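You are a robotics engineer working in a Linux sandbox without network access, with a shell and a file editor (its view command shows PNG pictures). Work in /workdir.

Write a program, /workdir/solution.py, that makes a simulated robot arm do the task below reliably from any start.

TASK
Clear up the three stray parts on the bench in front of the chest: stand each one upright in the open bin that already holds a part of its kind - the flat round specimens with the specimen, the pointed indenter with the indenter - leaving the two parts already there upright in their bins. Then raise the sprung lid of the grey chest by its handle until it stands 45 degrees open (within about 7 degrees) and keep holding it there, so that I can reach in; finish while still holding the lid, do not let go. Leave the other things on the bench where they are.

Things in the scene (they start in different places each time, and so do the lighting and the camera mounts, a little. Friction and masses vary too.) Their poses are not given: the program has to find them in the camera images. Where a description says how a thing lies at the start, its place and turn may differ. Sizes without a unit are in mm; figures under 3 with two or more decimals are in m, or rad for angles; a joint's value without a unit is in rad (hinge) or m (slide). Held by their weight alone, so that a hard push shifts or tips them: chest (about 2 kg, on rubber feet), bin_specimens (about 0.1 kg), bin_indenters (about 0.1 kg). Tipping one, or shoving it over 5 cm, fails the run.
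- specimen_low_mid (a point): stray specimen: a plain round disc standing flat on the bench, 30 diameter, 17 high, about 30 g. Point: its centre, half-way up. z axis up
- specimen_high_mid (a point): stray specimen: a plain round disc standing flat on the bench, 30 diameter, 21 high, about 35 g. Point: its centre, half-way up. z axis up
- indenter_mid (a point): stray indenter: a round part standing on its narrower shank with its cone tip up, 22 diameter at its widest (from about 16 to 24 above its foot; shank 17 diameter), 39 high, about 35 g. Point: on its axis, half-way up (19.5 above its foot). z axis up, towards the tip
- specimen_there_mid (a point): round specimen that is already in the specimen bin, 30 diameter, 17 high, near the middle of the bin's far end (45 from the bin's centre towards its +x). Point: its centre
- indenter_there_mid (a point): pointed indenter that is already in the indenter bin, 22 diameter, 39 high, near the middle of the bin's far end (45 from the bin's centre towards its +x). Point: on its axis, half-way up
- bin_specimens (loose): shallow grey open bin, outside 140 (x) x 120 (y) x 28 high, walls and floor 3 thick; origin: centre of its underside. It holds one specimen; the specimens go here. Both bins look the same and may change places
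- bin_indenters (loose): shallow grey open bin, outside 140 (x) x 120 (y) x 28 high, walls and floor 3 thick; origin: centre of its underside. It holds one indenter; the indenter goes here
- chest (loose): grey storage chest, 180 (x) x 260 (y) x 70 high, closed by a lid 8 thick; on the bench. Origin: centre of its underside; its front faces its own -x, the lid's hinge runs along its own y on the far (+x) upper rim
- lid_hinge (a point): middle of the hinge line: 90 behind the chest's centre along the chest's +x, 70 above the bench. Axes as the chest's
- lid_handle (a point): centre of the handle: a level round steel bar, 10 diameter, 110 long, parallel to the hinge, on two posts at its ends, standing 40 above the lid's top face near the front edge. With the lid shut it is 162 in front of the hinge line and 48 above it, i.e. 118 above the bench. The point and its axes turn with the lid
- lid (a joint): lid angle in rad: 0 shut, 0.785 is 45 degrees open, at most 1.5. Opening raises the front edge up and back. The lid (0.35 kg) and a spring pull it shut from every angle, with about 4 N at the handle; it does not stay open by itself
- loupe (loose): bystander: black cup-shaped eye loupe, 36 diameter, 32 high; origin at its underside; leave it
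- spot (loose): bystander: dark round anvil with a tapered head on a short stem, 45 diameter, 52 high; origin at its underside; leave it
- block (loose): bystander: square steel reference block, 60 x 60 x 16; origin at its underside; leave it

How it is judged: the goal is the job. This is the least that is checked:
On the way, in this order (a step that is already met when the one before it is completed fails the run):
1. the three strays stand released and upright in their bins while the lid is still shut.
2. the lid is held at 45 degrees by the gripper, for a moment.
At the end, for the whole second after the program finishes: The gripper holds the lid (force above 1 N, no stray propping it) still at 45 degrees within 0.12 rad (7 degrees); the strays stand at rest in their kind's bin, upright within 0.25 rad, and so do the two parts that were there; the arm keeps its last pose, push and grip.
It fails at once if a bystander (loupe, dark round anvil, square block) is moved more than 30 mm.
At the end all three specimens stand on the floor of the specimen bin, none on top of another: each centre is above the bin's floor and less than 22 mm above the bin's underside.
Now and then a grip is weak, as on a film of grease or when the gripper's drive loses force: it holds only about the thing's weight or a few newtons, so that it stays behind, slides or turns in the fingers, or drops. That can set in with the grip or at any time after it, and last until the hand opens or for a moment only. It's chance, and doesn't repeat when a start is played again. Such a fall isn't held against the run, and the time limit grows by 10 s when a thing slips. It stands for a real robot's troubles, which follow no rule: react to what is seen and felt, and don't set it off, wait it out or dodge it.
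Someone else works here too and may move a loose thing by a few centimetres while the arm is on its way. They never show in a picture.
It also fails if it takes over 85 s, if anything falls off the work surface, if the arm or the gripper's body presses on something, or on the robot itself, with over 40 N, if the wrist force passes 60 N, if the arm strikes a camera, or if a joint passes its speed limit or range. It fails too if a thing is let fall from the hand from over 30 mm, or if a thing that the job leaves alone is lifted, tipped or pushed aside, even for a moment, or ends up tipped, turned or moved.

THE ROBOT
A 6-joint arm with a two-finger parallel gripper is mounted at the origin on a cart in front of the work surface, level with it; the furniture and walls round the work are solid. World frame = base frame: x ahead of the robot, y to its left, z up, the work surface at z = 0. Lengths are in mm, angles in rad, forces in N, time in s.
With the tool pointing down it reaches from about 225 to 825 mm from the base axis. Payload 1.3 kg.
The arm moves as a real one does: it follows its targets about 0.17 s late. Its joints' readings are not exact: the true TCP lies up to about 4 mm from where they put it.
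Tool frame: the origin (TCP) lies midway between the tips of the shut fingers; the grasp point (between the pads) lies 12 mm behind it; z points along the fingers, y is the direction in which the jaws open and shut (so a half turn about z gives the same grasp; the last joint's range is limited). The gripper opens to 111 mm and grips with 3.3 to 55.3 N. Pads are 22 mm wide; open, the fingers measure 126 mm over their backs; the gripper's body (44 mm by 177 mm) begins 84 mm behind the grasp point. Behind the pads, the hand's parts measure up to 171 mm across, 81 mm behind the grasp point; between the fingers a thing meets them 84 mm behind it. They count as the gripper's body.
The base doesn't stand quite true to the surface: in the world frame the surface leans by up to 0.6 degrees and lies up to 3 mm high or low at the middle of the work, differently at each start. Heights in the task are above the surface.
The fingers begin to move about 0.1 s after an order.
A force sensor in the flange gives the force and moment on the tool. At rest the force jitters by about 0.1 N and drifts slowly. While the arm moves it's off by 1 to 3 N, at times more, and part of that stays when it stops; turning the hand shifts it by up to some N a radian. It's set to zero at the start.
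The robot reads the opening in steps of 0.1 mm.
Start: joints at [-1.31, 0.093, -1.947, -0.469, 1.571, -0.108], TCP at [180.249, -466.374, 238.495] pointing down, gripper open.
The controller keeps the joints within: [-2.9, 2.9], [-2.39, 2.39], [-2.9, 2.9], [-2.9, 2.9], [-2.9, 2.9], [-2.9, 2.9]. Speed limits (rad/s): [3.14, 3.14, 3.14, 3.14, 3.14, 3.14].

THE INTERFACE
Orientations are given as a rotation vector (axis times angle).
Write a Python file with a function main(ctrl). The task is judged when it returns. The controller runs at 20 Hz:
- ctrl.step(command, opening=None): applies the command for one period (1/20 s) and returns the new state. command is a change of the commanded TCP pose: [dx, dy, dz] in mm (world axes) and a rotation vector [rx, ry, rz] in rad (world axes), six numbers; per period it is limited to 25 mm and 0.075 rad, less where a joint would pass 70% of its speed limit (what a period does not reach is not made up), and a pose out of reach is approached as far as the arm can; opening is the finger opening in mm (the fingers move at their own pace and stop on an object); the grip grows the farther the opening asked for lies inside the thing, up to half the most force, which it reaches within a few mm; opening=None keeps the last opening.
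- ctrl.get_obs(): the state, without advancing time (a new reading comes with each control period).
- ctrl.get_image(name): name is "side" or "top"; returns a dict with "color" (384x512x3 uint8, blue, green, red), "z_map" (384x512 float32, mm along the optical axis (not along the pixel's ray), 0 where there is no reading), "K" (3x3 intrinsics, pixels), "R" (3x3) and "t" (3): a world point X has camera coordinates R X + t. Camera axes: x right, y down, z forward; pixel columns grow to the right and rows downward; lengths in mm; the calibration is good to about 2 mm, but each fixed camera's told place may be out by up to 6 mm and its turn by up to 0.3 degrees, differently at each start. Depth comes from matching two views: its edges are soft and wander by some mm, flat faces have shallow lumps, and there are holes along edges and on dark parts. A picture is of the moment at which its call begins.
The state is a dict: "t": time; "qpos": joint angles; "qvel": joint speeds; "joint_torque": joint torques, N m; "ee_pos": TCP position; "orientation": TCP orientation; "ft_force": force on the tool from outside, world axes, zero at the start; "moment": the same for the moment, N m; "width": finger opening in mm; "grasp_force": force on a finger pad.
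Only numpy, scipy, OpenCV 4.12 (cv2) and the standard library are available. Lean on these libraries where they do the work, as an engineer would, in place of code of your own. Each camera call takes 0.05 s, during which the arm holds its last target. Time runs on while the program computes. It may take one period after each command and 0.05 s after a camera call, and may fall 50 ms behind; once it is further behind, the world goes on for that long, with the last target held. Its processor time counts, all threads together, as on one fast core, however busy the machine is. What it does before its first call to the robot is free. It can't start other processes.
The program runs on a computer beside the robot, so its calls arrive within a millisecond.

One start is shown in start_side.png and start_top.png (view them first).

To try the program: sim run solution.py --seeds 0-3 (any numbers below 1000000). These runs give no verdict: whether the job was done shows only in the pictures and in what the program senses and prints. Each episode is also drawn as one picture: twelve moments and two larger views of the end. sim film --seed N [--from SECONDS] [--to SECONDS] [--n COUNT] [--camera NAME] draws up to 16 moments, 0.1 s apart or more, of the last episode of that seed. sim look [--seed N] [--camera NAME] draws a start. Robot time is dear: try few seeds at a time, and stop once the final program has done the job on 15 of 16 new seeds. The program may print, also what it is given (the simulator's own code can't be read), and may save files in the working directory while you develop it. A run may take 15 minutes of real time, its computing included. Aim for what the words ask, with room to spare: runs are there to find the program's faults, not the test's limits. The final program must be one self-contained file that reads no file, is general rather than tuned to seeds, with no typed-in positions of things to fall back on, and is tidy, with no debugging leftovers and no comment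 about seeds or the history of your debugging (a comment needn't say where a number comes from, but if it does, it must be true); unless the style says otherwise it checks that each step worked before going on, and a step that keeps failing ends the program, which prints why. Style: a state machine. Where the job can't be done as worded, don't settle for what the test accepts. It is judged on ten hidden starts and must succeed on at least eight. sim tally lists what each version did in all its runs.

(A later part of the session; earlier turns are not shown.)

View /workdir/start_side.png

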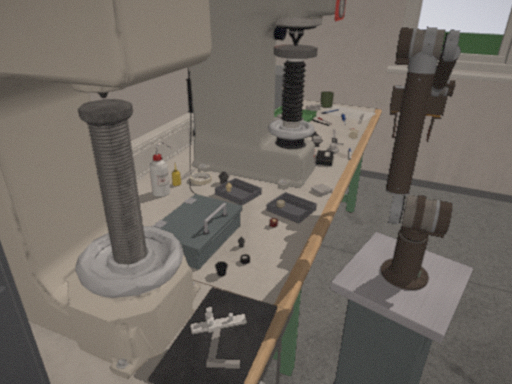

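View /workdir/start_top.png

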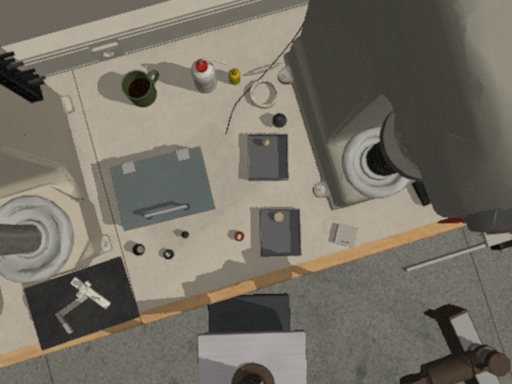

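View /workdir/pics/film_73_200.png

View /workdir/pics/film_73_203.png

```bash
cd /workdir && cat solution.py | sed -n 40,700p
```

```bash
cd /workdir && cat solution.py | sed -n 700,1270p
```

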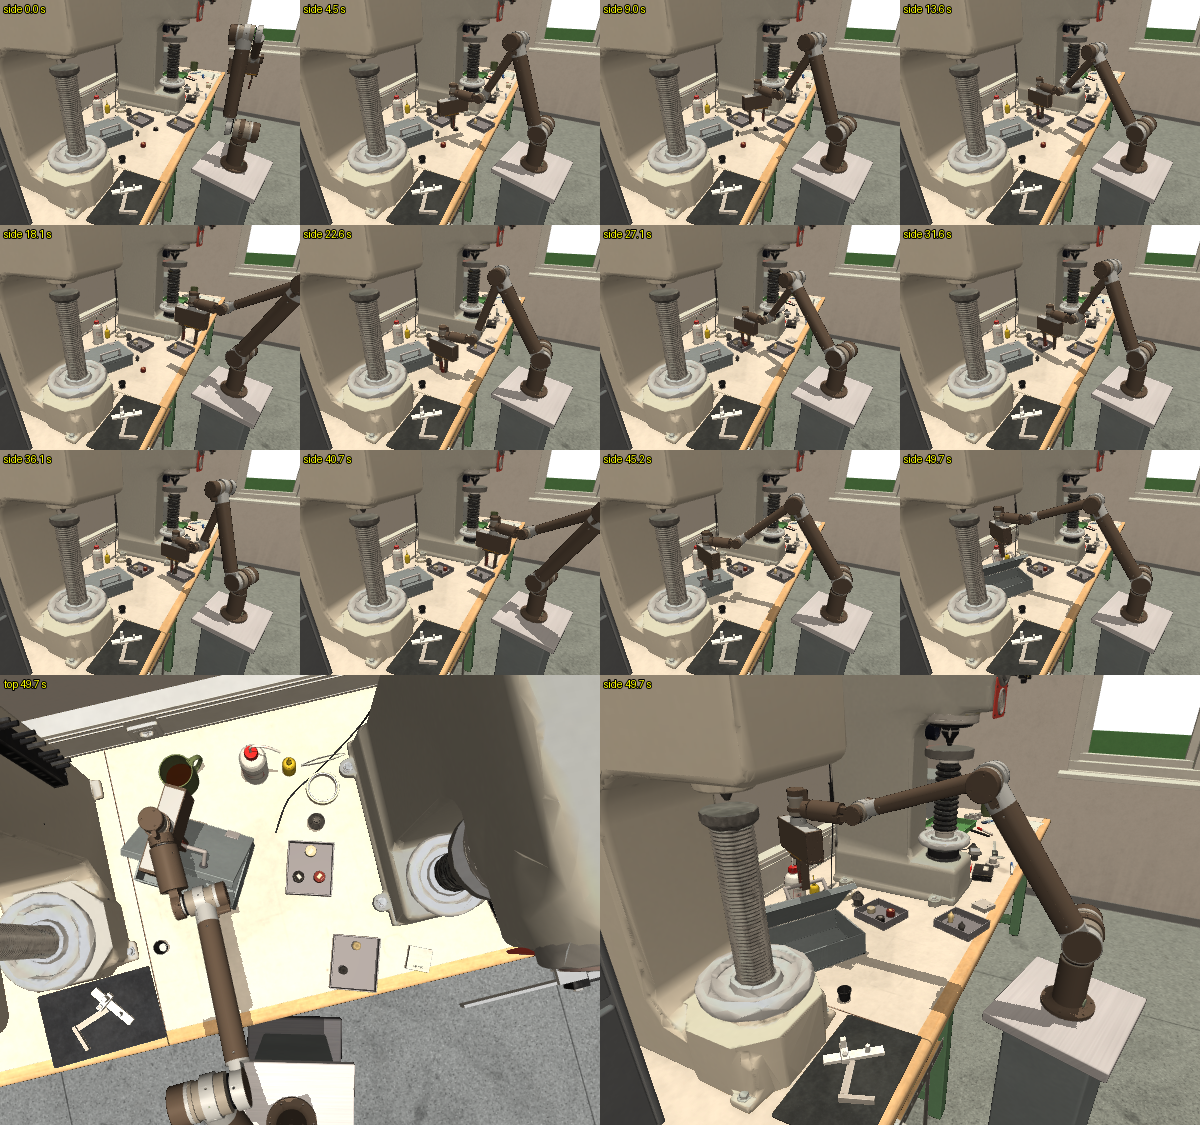

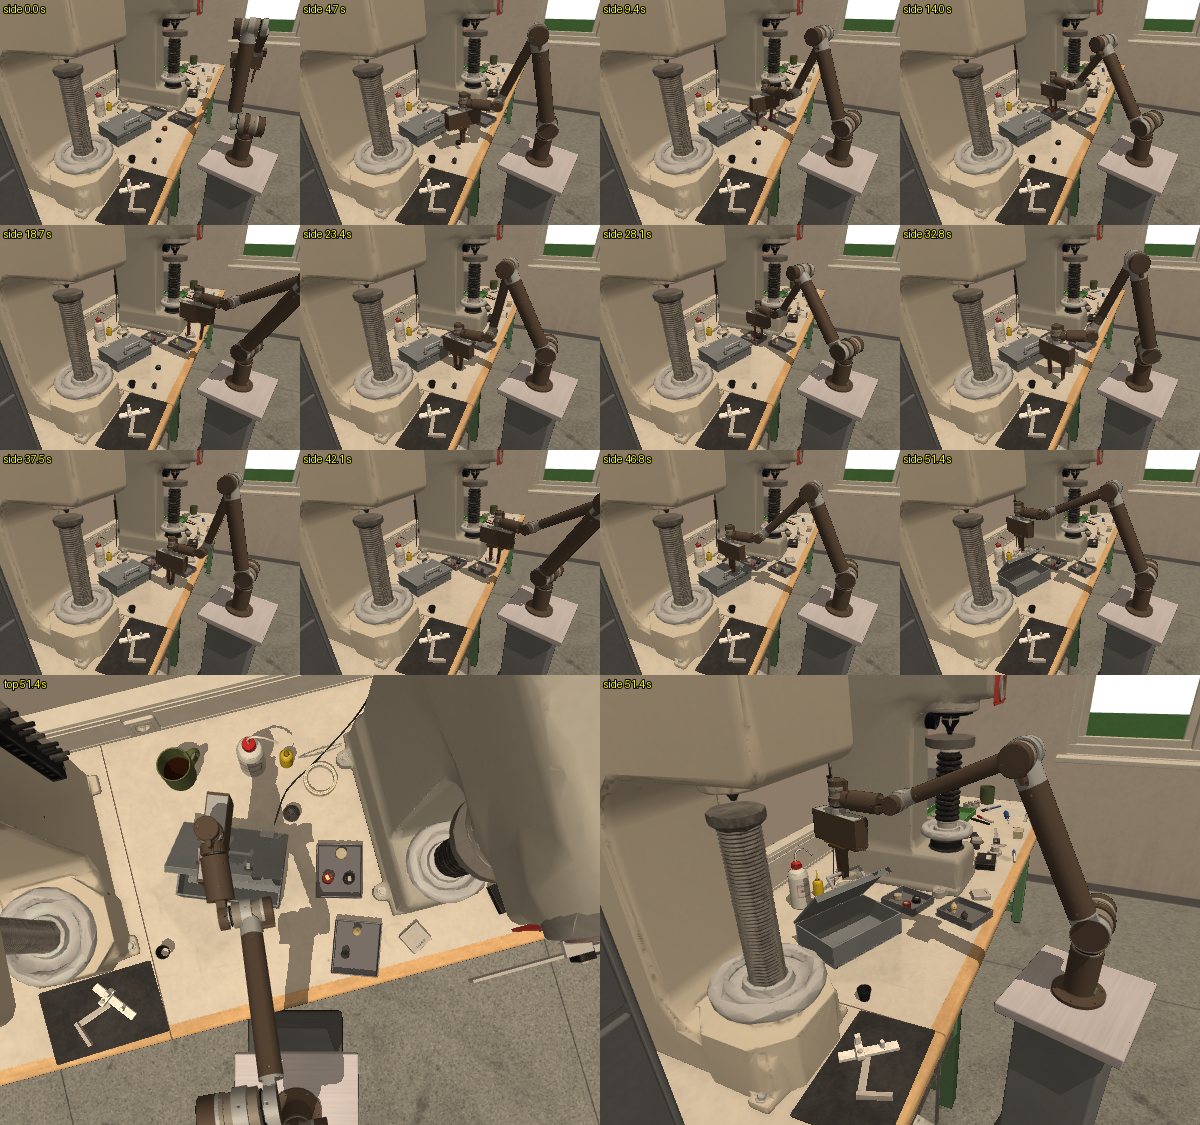

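```text
TIME_LIMIT, TIME_LIMIT_AFTER_SLIP = 85, 95
SECONDS_PER_PART, SECONDS_TO_TURN_OVER, SECONDS_FOR_LID = 12, 26, 11

# ---------------------------------------------------------------- the robot

PERIOD = 0.05
REACH = (225, 825)
SHOULDER_HEIGHT, SHOULDER_OFFSET, WRIST_LINK, TOOL_LENGTH = 206, 54, 158, 224
PAD_HALF, FINGER_THICKNESS = 11, 7.5
BODY_HALF, BODY_BEHIND = (22, 88.5), 93
PLATE_HALF, PLATE_BEHIND = (20.7, 84), 182   # light plate on the back of the hand
LOOKOUT = np.array([260.0, 0.0, 180.0])      # here the arm hides nothing from the top camera
YAW_RANGE = (-np.pi - 0.4, 0.4)              # jaw directions that keep the last joint in range
CALIBRATION_YAWS = (-2.0, -1.3, -0.7)        # across the forearm, so that the plate's ends show
FREE_SPEED, CARRY_SPEED, TURN_SPEED = 360, 230, 1.35
TOUCH_FORCE, FIRM_GRIP = 2.2, 15
HANDLE_DEPTH = 16                            # how far the fingertips reach below the bar
RELEASE_SLACK = 16                           # how far the fingers open beyond a part set down
UP = np.array([0.0, 0.0, 1.0])


class Failure(Exception):
    """The job cannot go on; the message says why."""


# ---------------------------------------------------------------- geometry
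# The bench frame has the top camera's x and y, and z measured from the bench. A hand pose
# is (x, y, z, yaw of the jaws' axis, tilt about that axis) in this frame.

def heading(yaw):
    return np.array([np.cos(yaw), np.sin(yaw), 0.0])


def turn(yaw):
    return Rotation.from_rotvec(yaw * UP)


def hand_rotation(pose):
    pointing_down = Rotation.from_matrix([[0, 1, 0], [1, 0, 0], [0, 0, -1]])
    return turn(pose[3]) * pointing_down * Rotation.from_rotvec([0, pose[4], 0])


def above(pose, height):
    return pose + [0, 0, height, 0, 0]


def usable_yaw(yaw, near):
    """Of the jaw directions equal to `yaw` up to half turns, the usable one nearest `near`."""
    options = [y for y in yaw + np.pi * np.arange(-4, 5) if YAW_RANGE[0] <= y <= YAW_RANGE[1]]
    return min(options, key=lambda y: abs(y - near))


def wrist_has_room(pose):
    """Whether the joint behind the wrist stays clear of the shoulder and of the bench."""
    axis = hand_rotation(pose).apply(UP)
    wrist = pose[:3] - TOOL_LENGTH * axis
    radius = np.hypot(*wrist[:2])
    link = np.array([-axis[2], axis[:2] @ wrist[:2] / radius])
    joint = np.array([np.sqrt(max(radius ** 2 - SHOULDER_OFFSET ** 2, 0)), wrist[2]])
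    joint -= WRIST_LINK * link / np.linalg.norm(link)
    stretch = np.hypot(joint[0], joint[1] - SHOULDER_HEIGHT)
    return 165 < stretch < 720 and joint[0] > 90 and joint[1] > 120


def grid(reach, step):
    """Square grid of horizontal offsets about zero."""
    axis = step * np.arange(-int(reach / step), int(reach / step) + 1)
    return lattice(axis, axis, [0])


def lattice(xs, ys, zs):
    return np.stack(np.meshgrid(xs, ys, zs), -1).reshape(-1, 3).astype(float)


def degrees(limit, step):
    return np.radians(np.arange(-limit, limit + step / 2, step))


def rectangle(half, *heights):
    return lattice([-half[0], half[0]], [-half[1], half[1]], heights)


def ring(radius, height):
    angles = np.linspace(0, 2 * np.pi, 24, endpoint=False)
    return np.c_[radius * np.cos(angles), radius * np.sin(angles), np.full(24, height)]


def round_body(kind, lying=False):
    """Surface points of a round thing, upright or lying with its top towards +x."""
    points = np.vstack([ring(*r) for r in PROFILES[kind]])
    if lying:
        points = (points - UP * points[:, 2].max() / 2)[:, ::-1]
        points[:, 2] -= points[:, 2].min()
    return points


def in_reach(points):
    radius = np.hypot(points[..., 0], points[..., 1])
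    return (radius > REACH[0]) & (radius < REACH[1]) & (points[..., 0] > 0)


def apart(points, point):
    return np.linalg.norm((points - point)[..., :2], axis=-1)


@dataclass(eq=False)
class Thing:
    kind: str
    pos: np.ndarray          # middle of its footprint, at the height of what it stands on
    yaw: float = 0.0
    lying: bool = False
    score: float = 0.0       # how well its outline matched the picture
    may_lie: bool = False    # could have toppled: it has been handled, or a part fell near it
    fallen: bool = False     # has slipped or toppled, so either face may be up
    face_down: bool = False

    def to_bench(self, points):
        return turn(self.yaw).apply(points) + self.pos

    def to_own(self, points):
        return turn(-self.yaw).apply(points - self.pos)

    def covers(self, points, half, margin=0):
        return (abs(self.to_own(points)[..., :2]) < np.add(half, margin)).all(-1)

    def body(self):
        return round_body(self.kind, self.lying)

    def top_axis(self):
        return heading(self.yaw) if self.lying else -UP if self.face_down else UP

    def become(self, fit):
        """Take on a new fit. A disc's outline does not show which way its top points."""
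        flipped = self.kind == "specimen" and np.cos(fit.yaw - self.yaw) < 0
        self.yaw = fit.yaw + np.pi * flipped
        self.pos, self.lying, self.score = fit.pos, fit.lying, fit.score
        self.fallen |= fit.lying


def lid_outline():
    return lattice([-CHEST_HALF[0] - LID_OVERHANG, CHEST_HALF[0]], [-CHEST_HALF[1], CHEST_HALF[1]],
                   [LID_TOP])


def handle_point(chest, angle):
    return chest.to_bench(HINGE + Rotation.from_rotvec([0, angle, 0]).apply(HANDLE_ARM))


# ---------------------------------------------------------------- pictures

def depth_points(image, depth):
    v, u = np.indices(depth.shape, dtype=np.float32)
    k = image["K"]
    rays = np.stack([(u - k[0, 2]) / k[0, 0], (v - k[1, 2]) / k[1, 1], np.ones_like(u)], -1)
    return (rays * depth[..., None] - image["t"]) @ image["R"]


def fit_plane(points, plane, bands):
    """Refit the plane z = a x + b y + c to the points in ever narrower bands about it."""
    design = np.c_[points[:, :2], np.ones(len(points))]
    for band in bands:
        near = abs(design @ plane - points[:, 2]) < band
        plane = np.linalg.lstsq(design[near], points[near, 2], rcond=None)[0]
    return plane


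def fit_bench(image):
    points = depth_points(image, image["z_map"])[image["z_map"] > 0]
    points = points[in_reach(points) & (abs(points[:, 2]) < 35)]
    return fit_plane(points, np.median(points[:, 2]) * UP, (14, 10, 8, 8))


def sample(picture, pixels):
    """Interpolated values of a one-channel picture at an array of (column, row) pixels."""
    count = pixels.size // 2
    rows = np.zeros((count // 256 + 1, 256, 2), np.float32)    # remap limits the map's sides
    rows.reshape(-1, 2)[:count] = pixels.reshape(-1, 2)
    values = cv2.remap(picture, rows, None, cv2.INTER_LINEAR, borderMode=cv2.BORDER_REPLICATE)
    return values.ravel()[:count].reshape(pixels.shape[:-1])


class View:
    """A few averaged frames of one camera, and outline matching on them."""

    def __init__(self, images, plane):
        image = images[0]
        self.color = np.mean([i["color"] for i in images], 0, dtype=np.float32)
        blue, green, red = cv2.split(self.color)
        self.grey = (blue + green) / 2          # without red, so that a red part looks dark too
        self.light = cv2.dilate(self.grey, np.ones((5, 5))) + 5
        self.yellow = ((red + green) / 2 - blue) / self.light
        self.blue = blue / (blue + green + red + 1)     # hardly changed by shadows
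        depths = np.array([i["z_map"] for i in images])
        count = (depths > 0).sum(0)
        self.valid = count > 0
        self.points = depth_points(image, depths.sum(0) / np.maximum(count, 1))
        self.points[..., 2] -= self.points[..., :2] @ plane[:2] + plane[2]
        self.height = np.where(self.valid, self.points[..., 2], 0).astype(np.float32)
        low = np.clip(self.height, -10, 20)
        self.ridge = cv2.GaussianBlur(low, (0, 0), 1) - cv2.GaussianBlur(low, (0, 0), 4)
        shear = np.eye(4)
        shear[2, [0, 1, 3]] = plane
        self.matrix = image["K"] @ np.c_[image["R"], image["t"]] @ shear
        self.eye = -image["R"].T @ image["t"]

    def project(self, points):
        pixels = points @ self.matrix[:, :3].T + self.matrix[:, 3]
        return pixels[..., :2] / pixels[..., 2:]

    def at(self, picture, points):
        return sample(picture, self.project(points))

    def clear_of(self, height):
        """1 where nothing taller than `height` covers the pixel, else 0."""
        return 1 - cv2.dilate((self.height > height).astype(np.float32), np.ones((5, 5)))

    # Edge measures: each rates the outline pixels `at`, whose outward normals are `out`.

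    def dark_edge(self, at, out):
        return (sample(self.grey, at + out) - sample(self.grey, at - out)) / sample(self.light, at)

    def light_edge(self, at, out):
        return -self.dark_edge(at, out)

    def blue_edge(self, at, out):
        return np.tanh((sample(self.blue, at - out) - sample(self.blue, at + out)) / 0.025)

    def part_edge(self, at, out):
        return self.dark_edge(at, out) - 0.15 * self.blue_edge(at, out)

    def rim_edge(self, at, out):
        return np.tanh(sample(self.ridge, at - out) / 2.5)

    def bin_edge(self, at, out):
        darker = np.tanh(self.dark_edge(at, 1.3 * out) / 0.2)
        return (darker + abs(self.blue_edge(at, out)) + self.rim_edge(at, out)) / 3

    def plate_edge(self, at, out):
        return self.light_edge(at, 0.7 * out) + 0.3 * self.blue_edge(at, out)

    def yellow_edge(self, at, out):
        return np.tanh((sample(self.yellow, at - out) - sample(self.yellow, at + out)) / 0.15)

    @staticmethod
    def region_edge(region, width):
        """An edge measure for a picture that is 1 on a thing and 0 beside it."""
        return lambda at, out: sample(region, at - width * out) - sample(region, at + width * out)

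    def outline(self, points):
        """Evenly spaced pixels and outward normals on the silhouette of a convex body."""
        hull = cv2.convexHull(self.project(points).astype(np.float32))[:, 0]
        edges = np.roll(hull, -1, 0) - hull
        lengths = np.linalg.norm(edges, axis=1)
        ends = np.cumsum(lengths)
        count = 48 if ends[-1] > 60 else 24
        along = (np.arange(count) + 0.5) / count * ends[-1]
        i = np.searchsorted(ends, along)
        tangents = edges[i] / lengths[i, None]
        pixels = hull[i] + tangents * (along - ends[i] + lengths[i])[:, None]
        return pixels.astype(np.float32), np.c_[tangents[:, 1], -tangents[:, 0]]

    def rate(self, body, spots, edge, clear=None):
        """Mean edge strength round `body` placed at each of the spots."""
        centre, middle = spots.mean(0), body.mean(0)
        pixels, out = self.outline(body + centre)
        shifts = self.project(spots + middle) - self.project(centre + middle)
        at = pixels + shifts[:, None].astype(np.float32)
        strength = edge(at, out)
        if clear is None:
            return strength.mean(1)
        weight = sample(clear, at)
        return (strength * weight).sum(1) / np.maximum(weight.sum(1), 0.6 * len(out))

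    def match(self, body, guess, edge, offsets, turns=(0,), clear=None):
        """The best fit of `body` over the given offsets and turns from the guess."""
        spots = guess.pos + offsets
        scores = np.array([self.rate(turn(guess.yaw + t).apply(body), spots, edge, clear)
                           for t in turns])
        t, i = np.unravel_index(scores.argmax(), scores.shape)
        return replace(guess, pos=spots[i], yaw=guess.yaw + turns[t], score=float(scores[t, i]))

    def fidelity(self, thing, edge):
        """Edge strength round a thing, less its spread: low if part of the outline is missing."""
        strength = edge(*self.outline(thing.to_bench(thing.body())))
        return strength.mean() - strength.std()

    def spots(self, step, below):
        """Grid of places within reach that show the bench or something lower than `below`."""
        spots = grid(REACH[1], step)
        spots = spots[in_reach(spots)]
        height = self.at(self.height, spots)
        return spots[(height > -25) & (height < below)]


def peaks(spots, scores, count, spacing):
    """Indices of the best-scoring spots that lie at least `spacing` from each other."""
    scores, found = scores.copy(), []
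    for _ in range(count):
        found.append(int(scores.argmax()))
        scores[apart(spots, spots[found[-1]]) < spacing] = -np.inf
    return found


def best(things):
    return max(things, key=lambda thing: thing.score)


# ---------------------------------------------------------------- finding the things

def track_chest(top, guess, turn_limit=20):
    """The chest near a guess: from depth first, then by the lid's colour, then by its handle."""
    clear, lid = top.clear_of(150), lid_outline()
    raised = np.clip(top.height / LID_TOP, 0, 1)
    chest = top.match(lid, guess, top.region_edge(raised, 3), grid(70, 5),
                      degrees(turn_limit, 4), clear)
    if chest.score < 0.4:
        raise Failure("the chest's shut lid is not to be seen")
    if heading(chest.yaw) @ chest.pos < 0:      # its front faces the robot
        chest.yaw += np.pi
    inner = chest.to_bench(lattice(np.arange(-40, 61, 10), np.arange(-110, 111, 10), [LID_TOP]))
    inner = inner[top.at(clear, inner) > 0.5]
    color = np.median([top.at(channel, inner) for channel in cv2.split(top.color)], 1)
    unlike = np.linalg.norm(top.color - color.astype(np.float32), axis=-1) / np.linalg.norm(color)
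    edge = top.region_edge((np.exp(-(unlike / 0.13) ** 2) + raised).astype(np.float32), 1.2)
    chest = top.match(lid, chest, edge, grid(12, 1.5), degrees(5, 1), clear)
    chest = top.match(lid, chest, edge, grid(1.5, 0.5), degrees(1, 0.5), clear)
    bar = rectangle((4, HANDLE_HALF - 10), 0) + HINGE + HANDLE_ARM
    slides = np.outer(np.arange(-4, 4.1, 0.5), heading(chest.yaw))
    by_handle = top.match(bar, chest, top.light_edge, slides, clear=clear)
    return by_handle if by_handle.score > 0.06 else chest


def lid_angle(top, chest):
    """The lid's angle, from the depth of two strips beside the handle; 0 if they are not seen."""
    x, y, z = (chest.to_own(top.points[top.valid]) - HINGE).T
    radius = np.hypot(x, z)
    strips = (abs(abs(y) - 95) < 20) & (radius > 70) & (radius < 150) & (z > -10)
    if not strips.any():
        return 0.0
    thickness = np.arcsin((LID_TOP - HINGE[2]) / radius[strips])
    return np.median(np.arctan2(z, -x)[strips] - thickness)


def find_chest(top):
    spots = top.spots(10, 130)
    lid_level = cv2.blur((abs(top.height - LID_TOP) < 15).astype(np.float32), (55, 55))
    centre = spots[top.at(lid_level, spots + LID_TOP * UP).argmax()]
    return track_chest(top, Thing("chest", centre), 88)


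def track_bin(top, guess, reach=64):
    """The bin near a guess; a distant fit has to be clearly better than the one in place."""
    body, clear = rectangle(BIN_HALF, 0, BIN_HEIGHT), top.clear_of(60)
    near = top.match(body, guess, top.bin_edge, grid(4, 1), degrees(2, 1), clear)
< truncated lines 355-369 >
...ts, body, yaws = top.spots(6, 40), rectangle(BIN_HALF, BIN_HEIGHT / 2), degrees(87, 6)
    scores = np.array([top.rate(turn(yaw).apply(body), spots, top.rim_edge) for yaw in yaws])
    found = [track_bin(top, Thing("bin", spots[i], yaws[scores[:, i].argmax()]), 12)
             for i in peaks(spots, scores.max(0), 6, 70)]
    centres, scores = np.array([f.pos for f in found]), np.array([f.score for f in found])
    found = [found[i] for i in peaks(centres, scores, 2, 100)]
    if found[1].score < 0.4:
        raise Failure("two bins were not found")
    kinds = list(DIAMETER)
    fits = [[find_resident(top, bin_, kind) for bin_ in found] for kind in kinds]
    bins, residents = {}, {}
    for k, b in zip(*linear_sum_assignment([[-fit.score for fit in row] for row in fits])):
        bin_, resident = found[b], fits[k][b]
        if resident.score < 0.4:
            raise Failure(f"no bin is seen to hold a {kinds[k]}")
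        if bin_.to_own(resident.pos)[0] < 0:
            bin_.yaw += np.pi
        bins[kinds[k]], residents[kinds[k]] = bin_, resident
    return bins, residents


def refine(top, guess, edge, clear=None):
    """The best fit of a round thing close to a guess."""
    body = guess.body()
    coarse, fine = (degrees(172.5, 15), degrees(10, 5)) if guess.lying else ([0], [0])
    fit = top.match(body, guess, edge, grid(9, 1.5), coarse, clear)
    return top.match(body, fit, edge, grid(1.5, 0.5), fine, clear)


def fit_posture(top, guess, edge, clear=None):
    """The fit of a part near a guess, standing or lying; in doubt, as it was believed to be."""
    fits = [refine(top, replace(guess, lying=lying), edge, clear) for lying in (False, True)]
    return max(fits, key=lambda fit: top.fidelity(fit, edge) + 0.04 * (fit.lying == guess.lying))


def shows_insert(top, disc):
    """Whether the bright insert in a specimen's top face is seen."""
    face = disc.pos + disc.body()[:, 2].max() * UP
    middle, rim = top.at(top.grey, face + grid(4, 2)), top.at(top.grey, face + ring(11, 0))
    return middle.max() > 1.4 * np.median(rim)


def find_round_things(top, side, spots):
    """The strays and the round bystanders, told apart by their outlines in both views."""
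    scores = np.max([top.rate(round_body(kind), spots, top.part_edge) for kind in PROFILES], 0)
    wanted, fits, totals = STRAYS + BYSTANDERS, [], []
    for i in peaks(spots, scores, 8, 35):
        overhead = {kind: refine(top, Thing(kind, spots[i]), top.part_edge) for kind in PROFILES}
        beside = {kind: side.match(fit.body(), fit, side.dark_edge, grid(28, 2)).score
                  for kind, fit in overhead.items()}
        fits.append([overhead[kind] for kind in wanted])
        totals.append([overhead[kind].score + 0.5 * beside[kind] for kind in wanted])
    chosen = [fits[i][k] for k, i in zip(*linear_sum_assignment(-np.transpose(totals)))]
    strays, bystanders = chosen[:len(STRAYS)], chosen[len(STRAYS):]
    for stray in strays:
        if stray.score < 0.28:
            raise Failure(f"a stray {stray.kind} was not found")
    return strays, [thing for thing in bystanders if thing.score > 0.3]


class Scene:
    """What is believed to be on the bench, and its upkeep from new top views."""

    def __init__(self, top, side, hand):
        self.first = top
        self.chest = find_chest(top)
        self.bins, self.residents = find_bins(top)
        spots = top.spots(3, 60)
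        spots = spots[~self.boxed(spots, 5) & (apart(spots, self.chest.pos) < NEAR_CHEST)]
        self.parts, self.bystanders = find_round_things(top, side, spots)
        self.side_shift = np.median([      # how far the side camera disagrees with the top one
            side.match(part.body(), part, side.dark_edge, grid(28, 2)).pos - part.pos
            for part in self.parts], 0)
        points = top.points[top.valid & (top.height > 22) & (top.height < 400)]
        known = self.boxed(points, 22)
        for thing in self.round_things():
            known |= apart(points, thing.pos) < 38
        for share in np.linspace(0, 1, 8):      # the arm itself, from its base to the hand
            known |= apart(points, share * hand) < 160
        self.clutter = points[~known]

    def round_things(self):
        return self.parts + self.bystanders + list(self.residents.values())

    def boxed(self, points, margin):
        """Which points lie over the chest or a bin."""
        boxes = [(self.chest, CHEST_HALF)] + [(b, BIN_HALF) for b in self.bins.values()]
        return np.any([box.covers(points, half, margin) for box, half in boxes], 0)

    def floor_height(self, point):
        return BIN_FLOOR * any(b.covers(point, BIN_HALF) for b in self.bins.values())

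    def is_put_away(self, part):
        upright = not (part.lying or part.face_down)
        return upright and self.bins[part.kind].covers(part.pos, BIN_HALF, -8)

    def follow_bin(self, top, kind):
        """Refit a bin. Whether it has been moved; if so, its contents have gone with it."""
        old, new = self.bins[kind], track_bin(top, self.bins[kind])
        if new.score < 0.35:
            return False
        moved = apart(new.pos, old.pos) > 9 or abs(new.yaw - old.yaw) > 0.1
        for thing in self.round_things():
            if moved and old.covers(thing.pos, BIN_HALF):
                thing.pos = new.to_bench(old.to_own(thing.pos))
        if moved or new.score > old.score - 0.05:
            self.bins[kind] = new
        return moved

    def follow_visible(self, top, things):
        """Refit those of the things whose last place the arm does not hide."""
        clear = top.clear_of(100)
        for thing in things:
            if top.at(clear, thing.pos + ring(20, 20)).min() > 0.5:
                self.search(top, thing, 0.7 * thing.score)

    def strays(self):
        return [part for part in self.parts if not self.is_put_away(part)]

    def check_residents(self, top):
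        """Refit the parts that were in the bins at the start; they must still stand."""
        for kind, resident in self.residents.items():
            fit = refine(top, resident, top.yellow_edge)
            if fit.score > 0.7 * resident.score:
                resident.pos = fit.pos
            elif fit_posture(top, fit, top.yellow_edge).lying:
                raise Failure(f"the {kind} that was in its bin has been knocked over")

    def search(self, top, thing, least_score, everywhere=False):
        """Move a dark thing to its best fit near where it was; with `everywhere`, also look
        where the picture has grown darker since the start. Whether it was found."""
        spots = thing.pos * [1, 1, 0] + grid(63, 3)
        if everywhere:
            darker = cv2.blur(top.grey, (5, 5)) / cv2.blur(self.first.grey + 1, (5, 5))
            bench = top.spots(3, 60)
            spots = np.vstack([spots, bench[top.at(darker, bench) < 0.85]])
        others = [other for other in self.round_things() if other is not thing]
        clear, bumps = top.clear_of(60), cv2.dilate(top.ridge, np.ones((3, 3)))

        def vacant(points):
            taken = np.any([apart(points, other.pos) < 17 for other in others], 0)
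            hidden = top.at(clear, points + 10 * UP) < 0.5
            return ~(taken | hidden | self.chest.covers(points, CHEST_HALF))

        def merit(score, points):
            """A shadow makes no bump in depth, and staying put is likelier than moving."""
            bump = np.clip(top.at(bumps, points + 20 * UP), 0, 8)
            return score + 0.02 * bump - 0.0015 * np.minimum(apart(points, thing.pos), 60)

        def is_lookalike(fit):
            """Whether a fit away from the thing's place is rather a similar neighbour, moved."""
            return apart(fit.pos, thing.pos) > 10 and any(
                refine(top, replace(other, pos=fit.pos), top.part_edge, clear).score > fit.score
                for other in others
                if other.kind == LOOKALIKE.get(thing.kind) and apart(other.pos, fit.pos) < 70)

        spots, fits = spots[vacant(spots)], []
        if not len(spots):
            return False
        bodies = [round_body(thing.kind)]
        if thing.may_lie:
            bodies += [turn(yaw).apply(round_body(thing.kind, True)) for yaw in degrees(165, 30)]
        scores = np.max([top.rate(body, spots, top.part_edge, clear) for body in bodies], 0)
        merits = merit(scores, spots)
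        for i in peaks(spots, merits, 3, 22):
            if merits[i] < 0.6 * max(merits.max(), least_score):
                break
            guess = replace(thing, pos=np.r_[spots[i, :2], self.floor_height(spots[i])])
            fit = (fit_posture if thing.may_lie else refine)(top, guess, top.part_edge, clear)
            if fit.score > least_score and vacant(fit.pos) and not is_lookalike(fit):
                fits.append(fit)
        fits.sort(key=lambda f: -merit((f.score + top.fidelity(f, top.part_edge)) / 2, f.pos))
        if fits:
            thing.become(fits[0])
        return bool(fits)

    def bare_spots(self, top, near):
        """Places on the bare bench, the roomy ones closest to `near` first."""
        height, spots = cv2.blur(top.height, (5, 5)), top.spots(10, 10)
        bare = (abs(height) < 10) & (top.grey > 0.75 * np.median(top.at(top.grey, spots)))
        pixels_per_mm = np.linalg.norm(top.project(near + heading(0)) - top.project(near))
        room = top.at(cv2.distanceTransform(bare.astype(np.uint8), cv2.DIST_L2, 5), spots)
        room /= pixels_per_mm
        cost = apart(spots, near) - 10 * np.minimum(room, 70)
        usable = (room > 30) & ~self.boxed(spots, 30) & (np.hypot(*spots.T[:2]) > 380)
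        return spots[usable][cost[usable].argsort()]


# ---------------------------------------------------------------- room for the hand

def hand_points(*openings):
    """Surface points of the hand in the tool frame, with the fingers at each opening."""
    across = [s * (o / 2 + t) for o in openings for s in (-1, 1) for t in (0, FINGER_THICKNESS)]
    fingers = lattice(np.linspace(-PAD_HALF, PAD_HALF, 5), across, -np.arange(0, BODY_BEHIND, 9))
    body = lattice(np.linspace(-1, 1, 5) * BODY_HALF[0], np.linspace(-1, 1, 17) * BODY_HALF[1],
                   np.linspace(-PLATE_BEHIND, -BODY_BEHIND, 4))
    return np.vstack([fingers, body, ring(40, -TOOL_LENGTH), ring(40, -TOOL_LENGTH - 50)])


class HeightMap:
    """The heights of everything on the bench, also grown sideways by several margins."""

    CELL, CORNER, SHAPE = 2.5, np.array([0, -750]), (600, 400)
    MARGINS = (2.5, 5, 7.5, 10, 12.5, 15)

    def __init__(self, scene, without=None):
        self.heights = np.zeros(self.SHAPE, np.float32)
        for bin_ in scene.bins.values():
            self.paint(bin_.to_bench(rectangle(BIN_HALF, BIN_HEIGHT)))
            self.paint(bin_.to_bench(rectangle(np.subtract(BIN_HALF, 4), BIN_FLOOR)))
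        for thing in scene.round_things():
            if thing is not without:
                self.paint(thing.to_bench(thing.body()))
        self.paint(scene.chest.to_bench(lid_outline()))
        self.paint(scene.chest.to_bench(rectangle((6, HANDLE_HALF + 6), 5) + HINGE + HANDLE_ARM))
        np.maximum.at(self.heights, self.cells(scene.clutter), scene.clutter[:, 2])
        self.grown = {}
        for margin in self.MARGINS:
            size = 2 * round(margin / self.CELL) + 1
            kernel = cv2.getStructuringElement(cv2.MORPH_ELLIPSE, (size, size))
            self.grown[margin] = cv2.dilate(self.heights, kernel)

    def cells(self, points):
        index = np.rint((points[..., :2] - self.CORNER) / self.CELL).astype(np.int32)
        return index[..., 1].clip(0, self.SHAPE[0] - 1), index[..., 0].clip(0, self.SHAPE[1] - 1)

    def paint(self, points):
        hull = cv2.convexHull(np.stack(self.cells(points)[::-1], -1))
        cv2.fillConvexPoly(self.heights, hull, float(points[:, 2].max()))

    def lowest(self, pose, points, margin):
        """The least TCP height at which the tool-frame `points` clear everything."""
        points = hand_rotation(pose).apply(points)
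        return (self.grown[margin][self.cells(points + pose[:3])] - points[:, 2]).max()

    def clearance(self, pose, points):
        """The widest sideways margin that the hand keeps, coming straight down to `pose`."""
        return max([m for m in self.MARGINS if self.lowest(pose, points, m) < pose[2] + 1] + [0])

    def safe_height(self, poses, points):
        return max(self.lowest(pose, points, 12.5) for pose in poses) + 12

    def route(self, start, goal, points):
        """Corners of a short way between two poses that goes round tall things, and its height."""
        def rated(corners):
            legs = list(zip(corners, corners[1:]))
            poses = [pose for a, b in legs for pose in np.linspace(
                a, b, 2 + int(apart(a, b) / 15 + 6 * abs(a - b)[3:].max()))]
            height = max(self.safe_height(poses, points), min(start[2], goal[2]))
            length = sum(apart(a, b) + 80 for a, b in legs)
            return length + 8 * height, corners, height

        routes = [rated([start, goal])]
        if routes[0][2] > max(start[2], goal[2], LID_TOP):
            for share in (0.3, 0.5, 0.7):
                for shift in lattice([-120, -60, 0], [-120, -60, 0, 60], [0]):
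                    via = start + share * (goal - start) + np.r_[shift, 0, 0]
                    if wrist_has_room(np.r_[via[:2], 50, via[3:]]):
                        routes.append(rated([start, via, goal]))
        return min(routes, key=lambda route: route[0])[1:]


@dataclass
class Grasp:
    pose: np.ndarray
    width: float             # of the part between the jaws
    opening: float
    room: float              # sideways clearance of the hand
    body: np.ndarray = None  # in the tool frame: the part's surface
    top: np.ndarray = None   # in the tool frame: the direction of the part's top

    def release_rotation(self, yaw):
        """A leaning hand sets the part down after a quarter turn about the jaws' axis."""
        return hand_rotation([0, 0, 0, yaw, self.release_tilt()])

    def release_tilt(self):
        return self.pose[4] - np.sign(self.pose[4]) * np.pi / 2

    def stands_up(self):
        return self.release_rotation(0).apply(self.top)[2] > 0.5


def leaning_choices(part, towards, length, yaw_now):
    """Grasps with the hand leaning in the direction `towards`, along which the part measures
    `length`. The quarter turn brings that side of the part up."""
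    yaw = usable_yaw(towards + np.pi / 2, yaw_now)
    side, choices = np.sign(np.sin(yaw - towards)), []
    for merit, lean in ((22, 45), (20, 35), (20, 55)):
        tilt = side * np.radians(lean)
        low_corner = hand_rotation([0, 0, 0, yaw, tilt]).apply([-side * PAD_HALF, 0, 0])
        # Far enough ahead that the pad's other corner ends up above the part's underside.
        ahead = max(2 * PAD_HALF * np.cos(tilt) + 5 - length / 2, 0)
        tip = part.pos + ahead * heading(towards) + 2 * UP - low_corner
```

```text
        tip = part.pos + ahead * heading(towards) + 2 * UP - low_corner
        choices.append((merit - abs(yaw - yaw_now), np.r_[tip, yaw, tilt], DIAMETER[part.kind]))
    return choices


def grasp_choices(part, yaw_now):
    """(merit, pose, width) of the ways to take a part. One that lies or is face down is best
    taken with a leaning hand; from straight above it can only be moved to a better place."""
    width = DIAMETER[part.kind]
    if part.lying:
        choices = leaning_choices(part, part.yaw, np.ptp(part.body()[:, 0]), yaw_now)
        for skew in np.radians(np.arange(0, 180, 15)):      # 90 degrees is square across it
            span, yaw = part.body() @ heading(skew), part.yaw + skew
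            tip = part.pos + heading(yaw) * (span.min() + span.max()) / 2 + 4 * UP
            merit = -10 * abs(np.cos(skew)) - 10 * abs(np.sin(2 * skew))
            choices.append((merit, np.r_[tip, usable_yaw(yaw, yaw_now), 0], np.ptp(span)))
        return choices
    yaws = [usable_yaw(yaw, yaw_now) for yaw in degrees(86.25, 7.5)]
    tip = part.pos + GRIP_HEIGHT[part.kind] * UP
    choices = [(-3 * abs(yaw - yaw_now), np.r_[tip, yaw, 0], width) for yaw in yaws]
    if part.face_down:
        for towards in degrees(157.5, 45):
            choices += leaning_choices(part, towards, width, yaw_now)
    return choices


def plan_grasp(heights, part, yaw_now):
    """The best grasp of a part that has room, off its centre if need be. None if there is none."""
    choices, options = grasp_choices(part, yaw_now), []
    for shifts in ([(0, 0)], [(-4, 0), (4, 0), (0, -3), (0, 3)], [(-8, 0), (8, 0)]):
        for (merit, centred, width), (sideways, lengthways) in product(choices, shifts):
            shift = turn(centred[3]).apply([lengthways, sideways, 0])
            pose = centred + np.r_[shift, 0, 0]
            if not wrist_has_room(pose) or (pose[4] and abs(sideways) > 4):
                continue
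            for slack in (8, 16, 24, 36, 50):
                room = heights.clearance(pose, hand_points(width + slack, width + slack / 2, width))
                if room < (5 if pose[4] else 2.5):
                    break
                play = slack / 2 - abs(lengthways)
                if play >= 4:
                    grasp = Grasp(pose, width, width + slack, room)
                    options.append((merit + min(room, play) + slack / 12, grasp))
        if any(grasp.room >= 5 for _, grasp in options):
            break
    if not options:
        return None
    grasp = max(options, key=lambda option: option[0])[1]
    to_tool = hand_rotation(grasp.pose).inv()
    grasp.body = to_tool.apply(part.to_bench(part.body()) - grasp.pose[:3])
    grasp.top = to_tool.apply(part.top_axis())
    return grasp


def plan_release(heights, grasp, part, spots, yaws):
    """The pose that sets the held part down on one of the spots with the most room, and the
    part as it will then be. Earlier spots and yaws win ties. None if there is no room."""
    points = np.vstack([hand_points(grasp.width, grasp.width + RELEASE_SLACK), grasp.body])
    most, choice = 0, None
    for yaw in yaws:
        rotation = grasp.release_rotation(yaw)
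        body, top = rotation.apply(grasp.body), rotation.apply(grasp.top)
        underside = np.r_[(body.min(0) + body.max(0))[:2] / 2, body[:, 2].min()]
        for spot in spots:
            pose = np.r_[spot - underside, yaw, grasp.release_tilt()]
            room = heights.clearance(pose, points) if wrist_has_room(pose) else 0
            if room > most:
                placed = replace(part, pos=spot, yaw=np.arctan2(top[1], top[0]),
                                 lying=abs(top[2]) < 0.5, face_down=top[2] < -0.5)
                most, choice = room, (pose, placed)
            if room >= 10:
                return choice
    return choice


def plan_regrasp(heights, grasp, part, spots):
    """Like plan_release, but laying the part across the arm where a leaning hand can take it."""
    top = grasp.release_rotation(0).apply(grasp.top)
    for spot in spots[:40:2]:
        across = np.arctan2(spot[1], spot[0]) + np.pi / 2
        yaw = usable_yaw(across - np.arctan2(top[1], top[0]), grasp.pose[3])
        choice = plan_release(heights, grasp, part, [spot], [yaw])
        again = choice and plan_grasp(heights, choice[1], yaw)
        if again and again.pose[4] and again.room >= 10:
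            return choice
    return None


# ---------------------------------------------------------------- the arm

class Arm:
    """Smooth and guarded moves in the bench frame."""

    def __init__(self, ctrl, plane):
        self.ctrl, self.plane = ctrl, plane
        self.offset = np.zeros(3)       # the robot's reading less the bench frame's
        self.obs = ctrl.get_obs()
        self.opening = self.gripped = self.obs["width"]
        self.resync()

    def to_robot(self, point):
        return point + self.offset + UP * (point[:2] @ self.plane[:2] + self.plane[2])

    @property
    def position(self):
        """Where the TCP is measured to be."""
        point = self.obs["ee_pos"] - self.offset
        return point - UP * (point[:2] @ self.plane[:2] + self.plane[2])

    @property
    def rotation(self):
        return Rotation.from_rotvec(self.obs["orientation"])

    @property
    def width(self):
        return self.obs["width"]

    def resync(self):
        """Take the arm's pose at rest as the commanded one."""
        x_axis, jaws, _ = self.rotation.as_matrix().T
        yaw = (np.arctan2(jaws[1], jaws[0]) + 1.5 * np.pi) % (2 * np.pi) - 1.5 * np.pi
        self.pose = np.r_[self.position, yaw, np.arcsin(x_axis[2])]
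        self.sent = self.obs["ee_pos"].copy(), self.rotation

    def shift_frame(self, change):
        self.offset = self.offset + change
        self.pose = self.pose - np.r_[change, 0, 0]

    def step(self, pose):
        position, rotation = self.to_robot(pose[:3]), hand_rotation(pose)
        command = np.r_[position - self.sent[0], (rotation * self.sent[1].inv()).as_rotvec()]
        self.obs = self.ctrl.step(command, self.opening)
        self.pose, self.sent = np.array(pose, float), (position, rotation)

    def wait(self, seconds, abort=None):
        pose = self.pose
        return self.follow(lambda share: pose, seconds, abort)

    def follow(self, path, seconds, abort=None):
        """Ease along path(0..1). False if `abort` called the move off."""
        for share in np.linspace(0, 1, int(np.ceil(seconds / PERIOD - 1e-6)) + 1)[1:]:
            self.step(path(share * share * (3 - 2 * share)))
            if abort and abort():
                return False
        return True

    def move(self, goal, speed=FREE_SPEED, abort=None):
        start, change = self.pose, goal - self.pose
        distance, angle = np.linalg.norm(change[:3]), np.linalg.norm(change[3:])
        seconds = max(1.5 * distance / speed, 1.5 * angle / TURN_SPEED, np.sqrt(distance / 300))
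        return self.follow(lambda share: start + share * change, seconds, abort)

    def move_to_height(self, height, speed=FREE_SPEED, abort=None):
        return self.move(np.r_[self.pose[:2], height, self.pose[3:]], speed, abort)

    def travel(self, heights, goal, points, speed=FREE_SPEED, abort=None):
        """Go to `goal` above the things on the way. The goal is raised to that height if lower."""
        corners, height = heights.route(self.pose, goal, points)
        if self.pose[2] < height - 1:
            if not (self.move_to_height(height, speed, abort) and self.wait(0.15, abort)):
                return False
        return all(self.move(np.r_[c[:2], max(c[2], height), c[3:]], speed, abort)
                   for c in corners[1:])

    def settle(self):
        """Wait until the arm has reached its commanded pose, making up any motion left out."""
        goal = self.pose

        def within(distance):
            twist = (self.rotation * hand_rotation(goal).inv()).magnitude()
            return np.linalg.norm(self.position - goal[:3]) < distance and twist < 0.03

        for _ in range(3):
            self.wait(0.7, lambda: within(2))
            if within(3.5):
                return
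            self.resync()
            self.move(goal)
        raise Failure("the arm does not reach its target")

    def feel_down(self, expected, overshoot):
        """Creep down to at most `overshoot` below the expected height, stop at a touch and
        ease off. The height of the touch, or None."""
        free, bottom = self.obs["ft_force"][2], expected - overshoot
        while self.position[2] > bottom + 0.7 and self.pose[2] > bottom - 4:
            self.step(above(self.pose, -0.9 if self.pose[2] > expected + 3 else -0.6))
            if self.obs["ft_force"][2] - free > TOUCH_FORCE:
                touched = self.position[2]
                self.step(above(self.pose, touched + 1.2 - self.pose[2]))
                return touched
            free += 0.1 * (self.obs["ft_force"][2] - free)
        self.step(above(self.pose, self.position[2] - self.pose[2]))
        return None

    def open_to(self, opening):
        self.opening = opening
        for _ in range(20):
            self.step(self.pose)
            if abs(self.width - opening) < 3:
                break

    def close_on(self, width, least):
        """Shut the fingers, gently over the last stretch; a grip that feels weak is taken
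        again. Whether they hold something between `least` and `width` wide."""
        for _ in range(3):
            self.open_to(width + 20 if self.opening > width + 20 else width + 10)
            while self.opening > max(least - 10, 0):
                self.opening = max(self.opening - 3, 0)
                self.step(self.pose)
            self.opening = 0
            self.wait(0.25)
            if not least - 4 < self.width < width + 4:
                return False
            if self.obs["grasp_force"] > FIRM_GRIP:
                self.gripped = self.width
                return True
            print("The grip feels weak; taking hold again.")
        return False

    def has_slipped(self):
        return abs(self.width - self.gripped) > 3

    def is_empty(self):
        return self.width < 6


# ---------------------------------------------------------------- the job

class Job:
    """The state machine: every state is a method that returns the next state."""

    TRIES = 8

    def __init__(self, ctrl):
        self.ctrl = ctrl
        self.tries, self.time_limit = Counter(), TIME_LIMIT
        self.arm = self.scene = self.top = None
        self.part = self.doubted = self.grasp = self.release = self.placed = None
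        self.swung = 0.0    # the lid angle commanded last

    def run(self):
        state = self.survey
        while state:
            state = state()

    # Helpers

    def count_try(self, key, what):
        self.tries[key] += 1
        if self.tries[key] > self.TRIES:
            raise Failure(f"{what} failed {self.TRIES} times")

    def view(self, camera, frames=2):
        images = [self.ctrl.get_image(camera) for _ in range(frames)]
        return View(images, self.arm.plane)

    def align_hand(self, top, reach=4, trust=0.5):
        """Correct the hand's x and y from where the top camera sees its plate."""
        arm = self.arm
        plate = arm.rotation.apply(rectangle(PLATE_HALF, -PLATE_BEHIND))
        fit = Thing("plate", arm.position)
        clear = top.clear_of(arm.position[2] + PLATE_BEHIND + 35)
        for offsets in (grid(reach, 1), grid(1, 0.25)):
            fit = top.match(plate, fit, top.plate_edge, offsets, clear=clear)
        if fit.score > 0.2:
            arm.shift_frame(trust * (arm.position - fit.pos))
        return fit.score > 0.2

    def side_score(self):
        """How well the side camera, which looks under the hand, sees the part in its place."""
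        side, part = self.view("side", 1), self.part
        offsets = self.scene.side_shift + grid(8, 2)
        return side.match(part.body(), part, side.dark_edge, offsets).score

    def lookout_beside(self, heights, pose, points):
        """A pose close to a grasp in which the hand does not hide the part from above."""
        sight = pose[:3] + (self.top.eye - pose[:3]) * 250 / self.top.eye[2]
        options = []
        for side in (-1, 1):
            way = heading(pose[3] + side * np.pi / 2)
            hover = np.r_[(sight + 85 * way)[:2], 0, pose[3], 0]
            hover[2] = max(heights.safe_height([hover], points), 60)
            if way @ pose[:3] < 0.7 * np.hypot(*pose[:2]) and wrist_has_room(hover):
                options.append(hover)
        return min(options, key=lambda hover: apart(hover, pose) + 2 * hover[2], default=None)

    def choose_grasp(self):
        part = self.part
        self.grasp = plan_grasp(HeightMap(self.scene, without=part), part, self.arm.pose[3])
        if self.grasp is None:
            raise Failure(f"there is no room to grasp the {part.kind}")
        self.arm.opening = self.grasp.opening
        return self.grasp

    def choose_release(self, heights):
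        """Into the bin if the part will stand there; otherwise onto the bench, for a regrasp."""
        part, grasp, now = self.part, self.grasp, self.arm.pose[3]
        if grasp.stands_up():
            bin_ = self.scene.bins[part.kind]
            spots = bin_.to_bench(np.array([(*slot, BIN_FLOOR) for slot in BIN_SLOTS], float))
            yaws = sorted(np.arange(*YAW_RANGE, 0.2), key=lambda yaw: abs(yaw - now))
            if not grasp.pose[4]:       # upright, the hand is the same after half a turn
                yaws = yaws[:16]
            yaws = [usable_yaw(bin_.yaw, now)] + yaws
            choice = plan_release(heights, grasp, part, spots, yaws)
            if choice is None and grasp.pose[4]:
                spots = self.scene.bare_spots(self.top, part.pos)[:8]
                choice = plan_release(heights, grasp, part, spots, yaws)
        else:
            choice = plan_regrasp(heights, grasp, part, self.scene.bare_spots(self.top, part.pos))
        if choice is None:
            raise Failure(f"there is no room to set the {part.kind} down")
        self.release, self.placed = choice

    def check_face(self, top, disc):
        """Mark a fallen specimen that is face down for turning over, if there is time for it."""
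        disc.face_down = not (disc.lying or shows_insert(top, disc))
        others = sum(part is not disc for part in self.scene.strays())
        needed = SECONDS_TO_TURN_OVER + others * SECONDS_PER_PART + SECONDS_FOR_LID
        if disc.face_down and self.arm.obs["t"] + needed > self.time_limit:
            print("A specimen has landed face down and there is no time to turn it over.")
            disc.face_down = disc.fallen = False

    # States

    def survey(self):
        images = [self.ctrl.get_image("top") for _ in range(3)]
        self.arm = Arm(self.ctrl, fit_bench(images[0]))
        self.top = View(images, self.arm.plane)
        self.scene = Scene(self.top, self.view("side"), self.arm.position)
        return self.swing_in

    def swing_in(self):
        """Come round close to the base, clear of the furniture on either side."""
        arm = self.arm
        arm.opening = 2
        arm.move(np.r_[LOOKOUT[:2], arm.pose[2], CALIBRATION_YAWS[0], 0])
        return self.find_hand

    def find_hand(self):
        """Hover over a bare spot among the strays and find the hand in the top view."""
        arm, scene = self.arm, self.scene
        yaw = CALIBRATION_YAWS[self.tries["hand"] % len(CALIBRATION_YAWS)]
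        self.count_try("hand", "finding the hand in the top view")
        heights, points = HeightMap(scene), hand_points(arm.opening)
        middle = np.mean([part.pos for part in scene.parts], 0)
        poses = (np.r_[spot, yaw, 0] for spot in scene.bare_spots(self.top, middle))
        pose = next((p for p in poses if heights.clearance(p, points) >= 15), None)
        if pose is None:
            raise Failure("there is no bare spot on the bench to touch")
        arm.travel(heights, above(pose, 60), points)
        arm.wait(0.4)
        arm.resync()
        top = self.view("top")
        scene.follow_visible(top, scene.bystanders + scene.parts)
        if not self.align_hand(top, reach=20, trust=1):
            return self.find_hand
        arm.move(above(pose, 19))
        return self.touch_bench

    def touch_bench(self):
        self.arm.wait(0.2)
        touched = self.arm.feel_down(0, 22)
        if touched is None:
            raise Failure("the bench was not felt where it is seen")
        self.arm.shift_frame(touched * UP)
        return self.choose

    def look(self):
        """Stand back and check where everything is and whether the parts stand upright."""
        arm, scene = self.arm, self.scene
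        arm.travel(HeightMap(scene), np.r_[LOOKOUT, arm.pose[3], 0], hand_points(arm.opening))
        arm.wait(0.1)
        self.top = top = self.view("top", 3)
        scene.chest = track_chest(top, scene.chest)
        for kind in scene.bins:
            scene.follow_bin(top, kind)
        scene.follow_visible(top, scene.bystanders)
        for part in sorted(scene.parts, key=lambda part: part is self.part):
            in_place = part is not self.part and scene.search(top, part, 0.7 * part.score)
            if not (in_place or scene.search(top, part, 0.2, everywhere=True)):
                raise Failure(f"one {part.kind} is nowhere to be seen")
            if part.kind == "specimen" and part.fallen:
                self.check_face(top, part)
        scene.check_residents(top)
        return self.choose

    def choose(self):
        left = self.scene.strays()
        if not left:
            self.part = None
            return self.approach_handle
        self.part = min(left, key=lambda part: apart(part.pos, self.scene.bins[part.kind].pos))
        self.count_try(self.part, f"putting the {self.part.kind} away")
        return self.approach_part

    def approach_part(self):
        """Look at the part again from close by, then move over it."""
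        arm, scene, part = self.arm, self.scene, self.part
        heights = HeightMap(scene)
        grasp = self.choose_grasp()
        hover = self.lookout_beside(heights, grasp.pose, hand_points(arm.opening))
        if hover is not None:
            arm.travel(heights, hover, hand_points(arm.opening))
            arm.wait(0.25)
            top = self.view("top")
            self.align_hand(top)
            others = [thing for thing in scene.strays() if thing is not part]
            scene.follow_visible(top, scene.bystanders + others)
            if not scene.search(top, part, 0.6 * part.score):
                return self.look
        before = self.side_score()
        grasp = self.choose_grasp()
        arm.travel(HeightMap(scene), above(grasp.pose, 52), hand_points(arm.opening))
        arm.settle()
        after = self.side_score()
        if before > 0.25 and after < 0.45 * before and part is not self.doubted:
            print(f"The side view no longer shows the {part.kind} in its place; looking again.")
            self.doubted = part     # next time the top view has the last word
            return self.choose
        return self.grip_part

    def grip_part(self):
        arm, part, grasp = self.arm, self.part, self.grasp
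        depth, part.may_lie = grasp.pose[2], True
        if grasp.room < 7.5:        # a tight place: feel the way past the bins' height
            arm.move_to_height(depth + BIN_HEIGHT + 2, 200)
            arm.settle()
            if arm.feel_down(depth, -8) is not None:
                print(f"A finger met something beside the {part.kind}; looking again.")
                return self.withdraw
        if grasp.pose[4]:           # a leaning finger's corner has to reach almost to the floor
            arm.move_to_height(min(depth + 8, arm.pose[2]), 200)
            arm.wait(0.2)
            arm.feel_down(depth - 2, 5)
            arm.move_to_height(arm.pose[2] + 1)
        else:
            arm.move(grasp.pose, 200)
            arm.settle()
        may_turn = part.lying and not grasp.pose[4]
        if arm.close_on(grasp.width, NARROWEST_PART if may_turn else grasp.width):
            return self.carry
        print(f"No firm grip on the {part.kind} at {arm.width:.1f} mm; looking again.")
        return self.withdraw

    def withdraw(self):
        self.arm.open_to(self.grasp.opening)
        self.arm.move_to_height(self.arm.pose[2] + 50, 110)
        return self.look

    def carry(self):
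        """Take the part to its place, and look at the bin again on arriving."""
        arm, scene, part, grasp = self.arm, self.scene, self.part, self.grasp
        heights = HeightMap(scene, without=part)
        self.choose_release(heights)
        points = np.vstack([hand_points(grasp.width), grasp.body])
        if not (arm.travel(heights, above(self.release, 38), points, CARRY_SPEED, arm.has_slipped)
                and arm.wait(0.15, arm.has_slipped)):
            return self.part_slipped
        if scene.is_put_away(self.placed) and scene.follow_bin(self.view("top", 1), part.kind):
            print(f"The {part.kind} bin has been moved.")
            self.count_try((part, "bin"), f"reaching the {part.kind} bin")
            return self.carry
        return self.set_down

    def set_down(self):
        """Lower the part until it is felt to stand, and let go."""
        arm, part, placed = self.arm, self.part, self.placed
        arm.settle()
        if arm.has_slipped() or not arm.move(above(self.release, 14), 150, arm.has_slipped):
            return self.part_slipped
        fingers = hand_rotation(self.release).apply(hand_points(0))[:, 2].min() + self.release[2]
        spare = fingers - placed.pos[2] - 2        # the fingertips stay off the floor
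        arm.feel_down(self.release[2], np.clip(spare, 1, 6))
        part.pos, part.yaw, part.lying = placed.pos, placed.yaw, placed.lying
        arm.open_to(self.grasp.width + RELEASE_SLACK)
        arm.move_to_height(arm.pose[2] + 45, 110)
        return self.look

    def part_slipped(self):
        """Stop and get clear. Carry on if the part is still held, otherwise look for it."""
        arm, part = self.arm, self.part
        self.count_try(part, f"putting the {part.kind} away")
        self.time_limit, part.fallen = TIME_LIMIT_AFTER_SLIP, True
        where = arm.position
        arm.move_to_height(max(arm.pose[2], where[2]) + 15)
        arm.wait(0.3, arm.is_empty)
        if not arm.is_empty():
            print(f"The {part.kind} has shifted in the fingers.")
            arm.gripped = arm.width
            return self.carry
        print(f"The {part.kind} slipped out of the fingers; looking for it.")
        part.pos = where * [1, 1, 0]
        for other in self.scene.parts:
            other.may_lie |= other.kind == "indenter" and apart(other.pos, where) < 150
        return self.look

    def approach_handle(self):
        """Hover over the handle and look at the chest again from there."""
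        arm, scene = self.arm, self.scene
        self.count_try("lid", "raising the lid")
        arm.opening = 80
        for _ in range(self.TRIES):
            chest = scene.chest
            arm.travel(HeightMap(scene), above(self.lid_pose(0), 38), hand_points(arm.opening))
            arm.wait(0.3)
            top = self.view("top")
            self.align_hand(top)
            scene.chest = track_chest(top, chest)
            if apart(arm.pose, self.lid_pose(0)) < 8 and abs(scene.chest.yaw - chest.yaw) < 0.1:
                return self.grip_handle
        raise Failure("the chest does not stay in one place")

    def lid_pose(self, angle):
        """The hand's pose at a lid angle. It keeps pointing down: the bar turns in the jaws."""
        chest = self.scene.chest
        tip = handle_point(chest, angle) - HANDLE_DEPTH * UP
        return np.r_[tip, usable_yaw(chest.yaw, self.arm.pose[3]), 0]

    def swing_lid(self, start, end, abort=None):
        def path(share):
            self.swung = start + share * (end - start)
            return self.lid_pose(self.swung)
        return self.arm.follow(path, 0.4 + 3 * abs(end - start), abort)

    def grip_handle(self):
        arm = self.arm
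        arm.move(self.lid_pose(0), 150)
        arm.settle()
        if arm.close_on(HANDLE_DIAMETER, HANDLE_DIAMETER):
            return self.raise_lid
        print(f"No firm grip on the handle at {arm.width:.1f} mm; looking again.")
        return self.leave_handle

    def leave_handle(self):
        self.arm.open_to(50)
        self.arm.move_to_height(self.arm.pose[2] + 50)
        return self.approach_handle

    def raise_lid(self):
        if self.swing_lid(0, LID_GOAL, self.arm.has_slipped):
            return self.hold_lid
        return self.lid_slipped

    def lid_slipped(self):
        print("The handle slipped in the fingers; taking hold again.")
        if not self.arm.is_empty():
            self.swing_lid(self.swung, 0, self.arm.is_empty)
        return self.leave_handle

    def hold_lid(self):
        """Confirm from the lid's slope in the top view that it is held at the goal."""
        self.arm.wait(0.6)
        angle = lid_angle(self.view("top", 3), self.scene.chest)
        self.arm.wait(0.2)
        weak = self.arm.obs["grasp_force"] < FIRM_GRIP
        if weak or self.arm.has_slipped() or abs(angle - LID_GOAL) > np.radians(5):
            return self.lid_slipped
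        print(f"Done: the parts are in their bins and the lid is held at "
              f"{np.degrees(angle):.0f} degrees.")
        return None


def main(ctrl):
    cv2.setNumThreads(1)
    try:
        Job(ctrl).run()
    except Failure as failure:
        print(f"Stopped: {failure}.")
```

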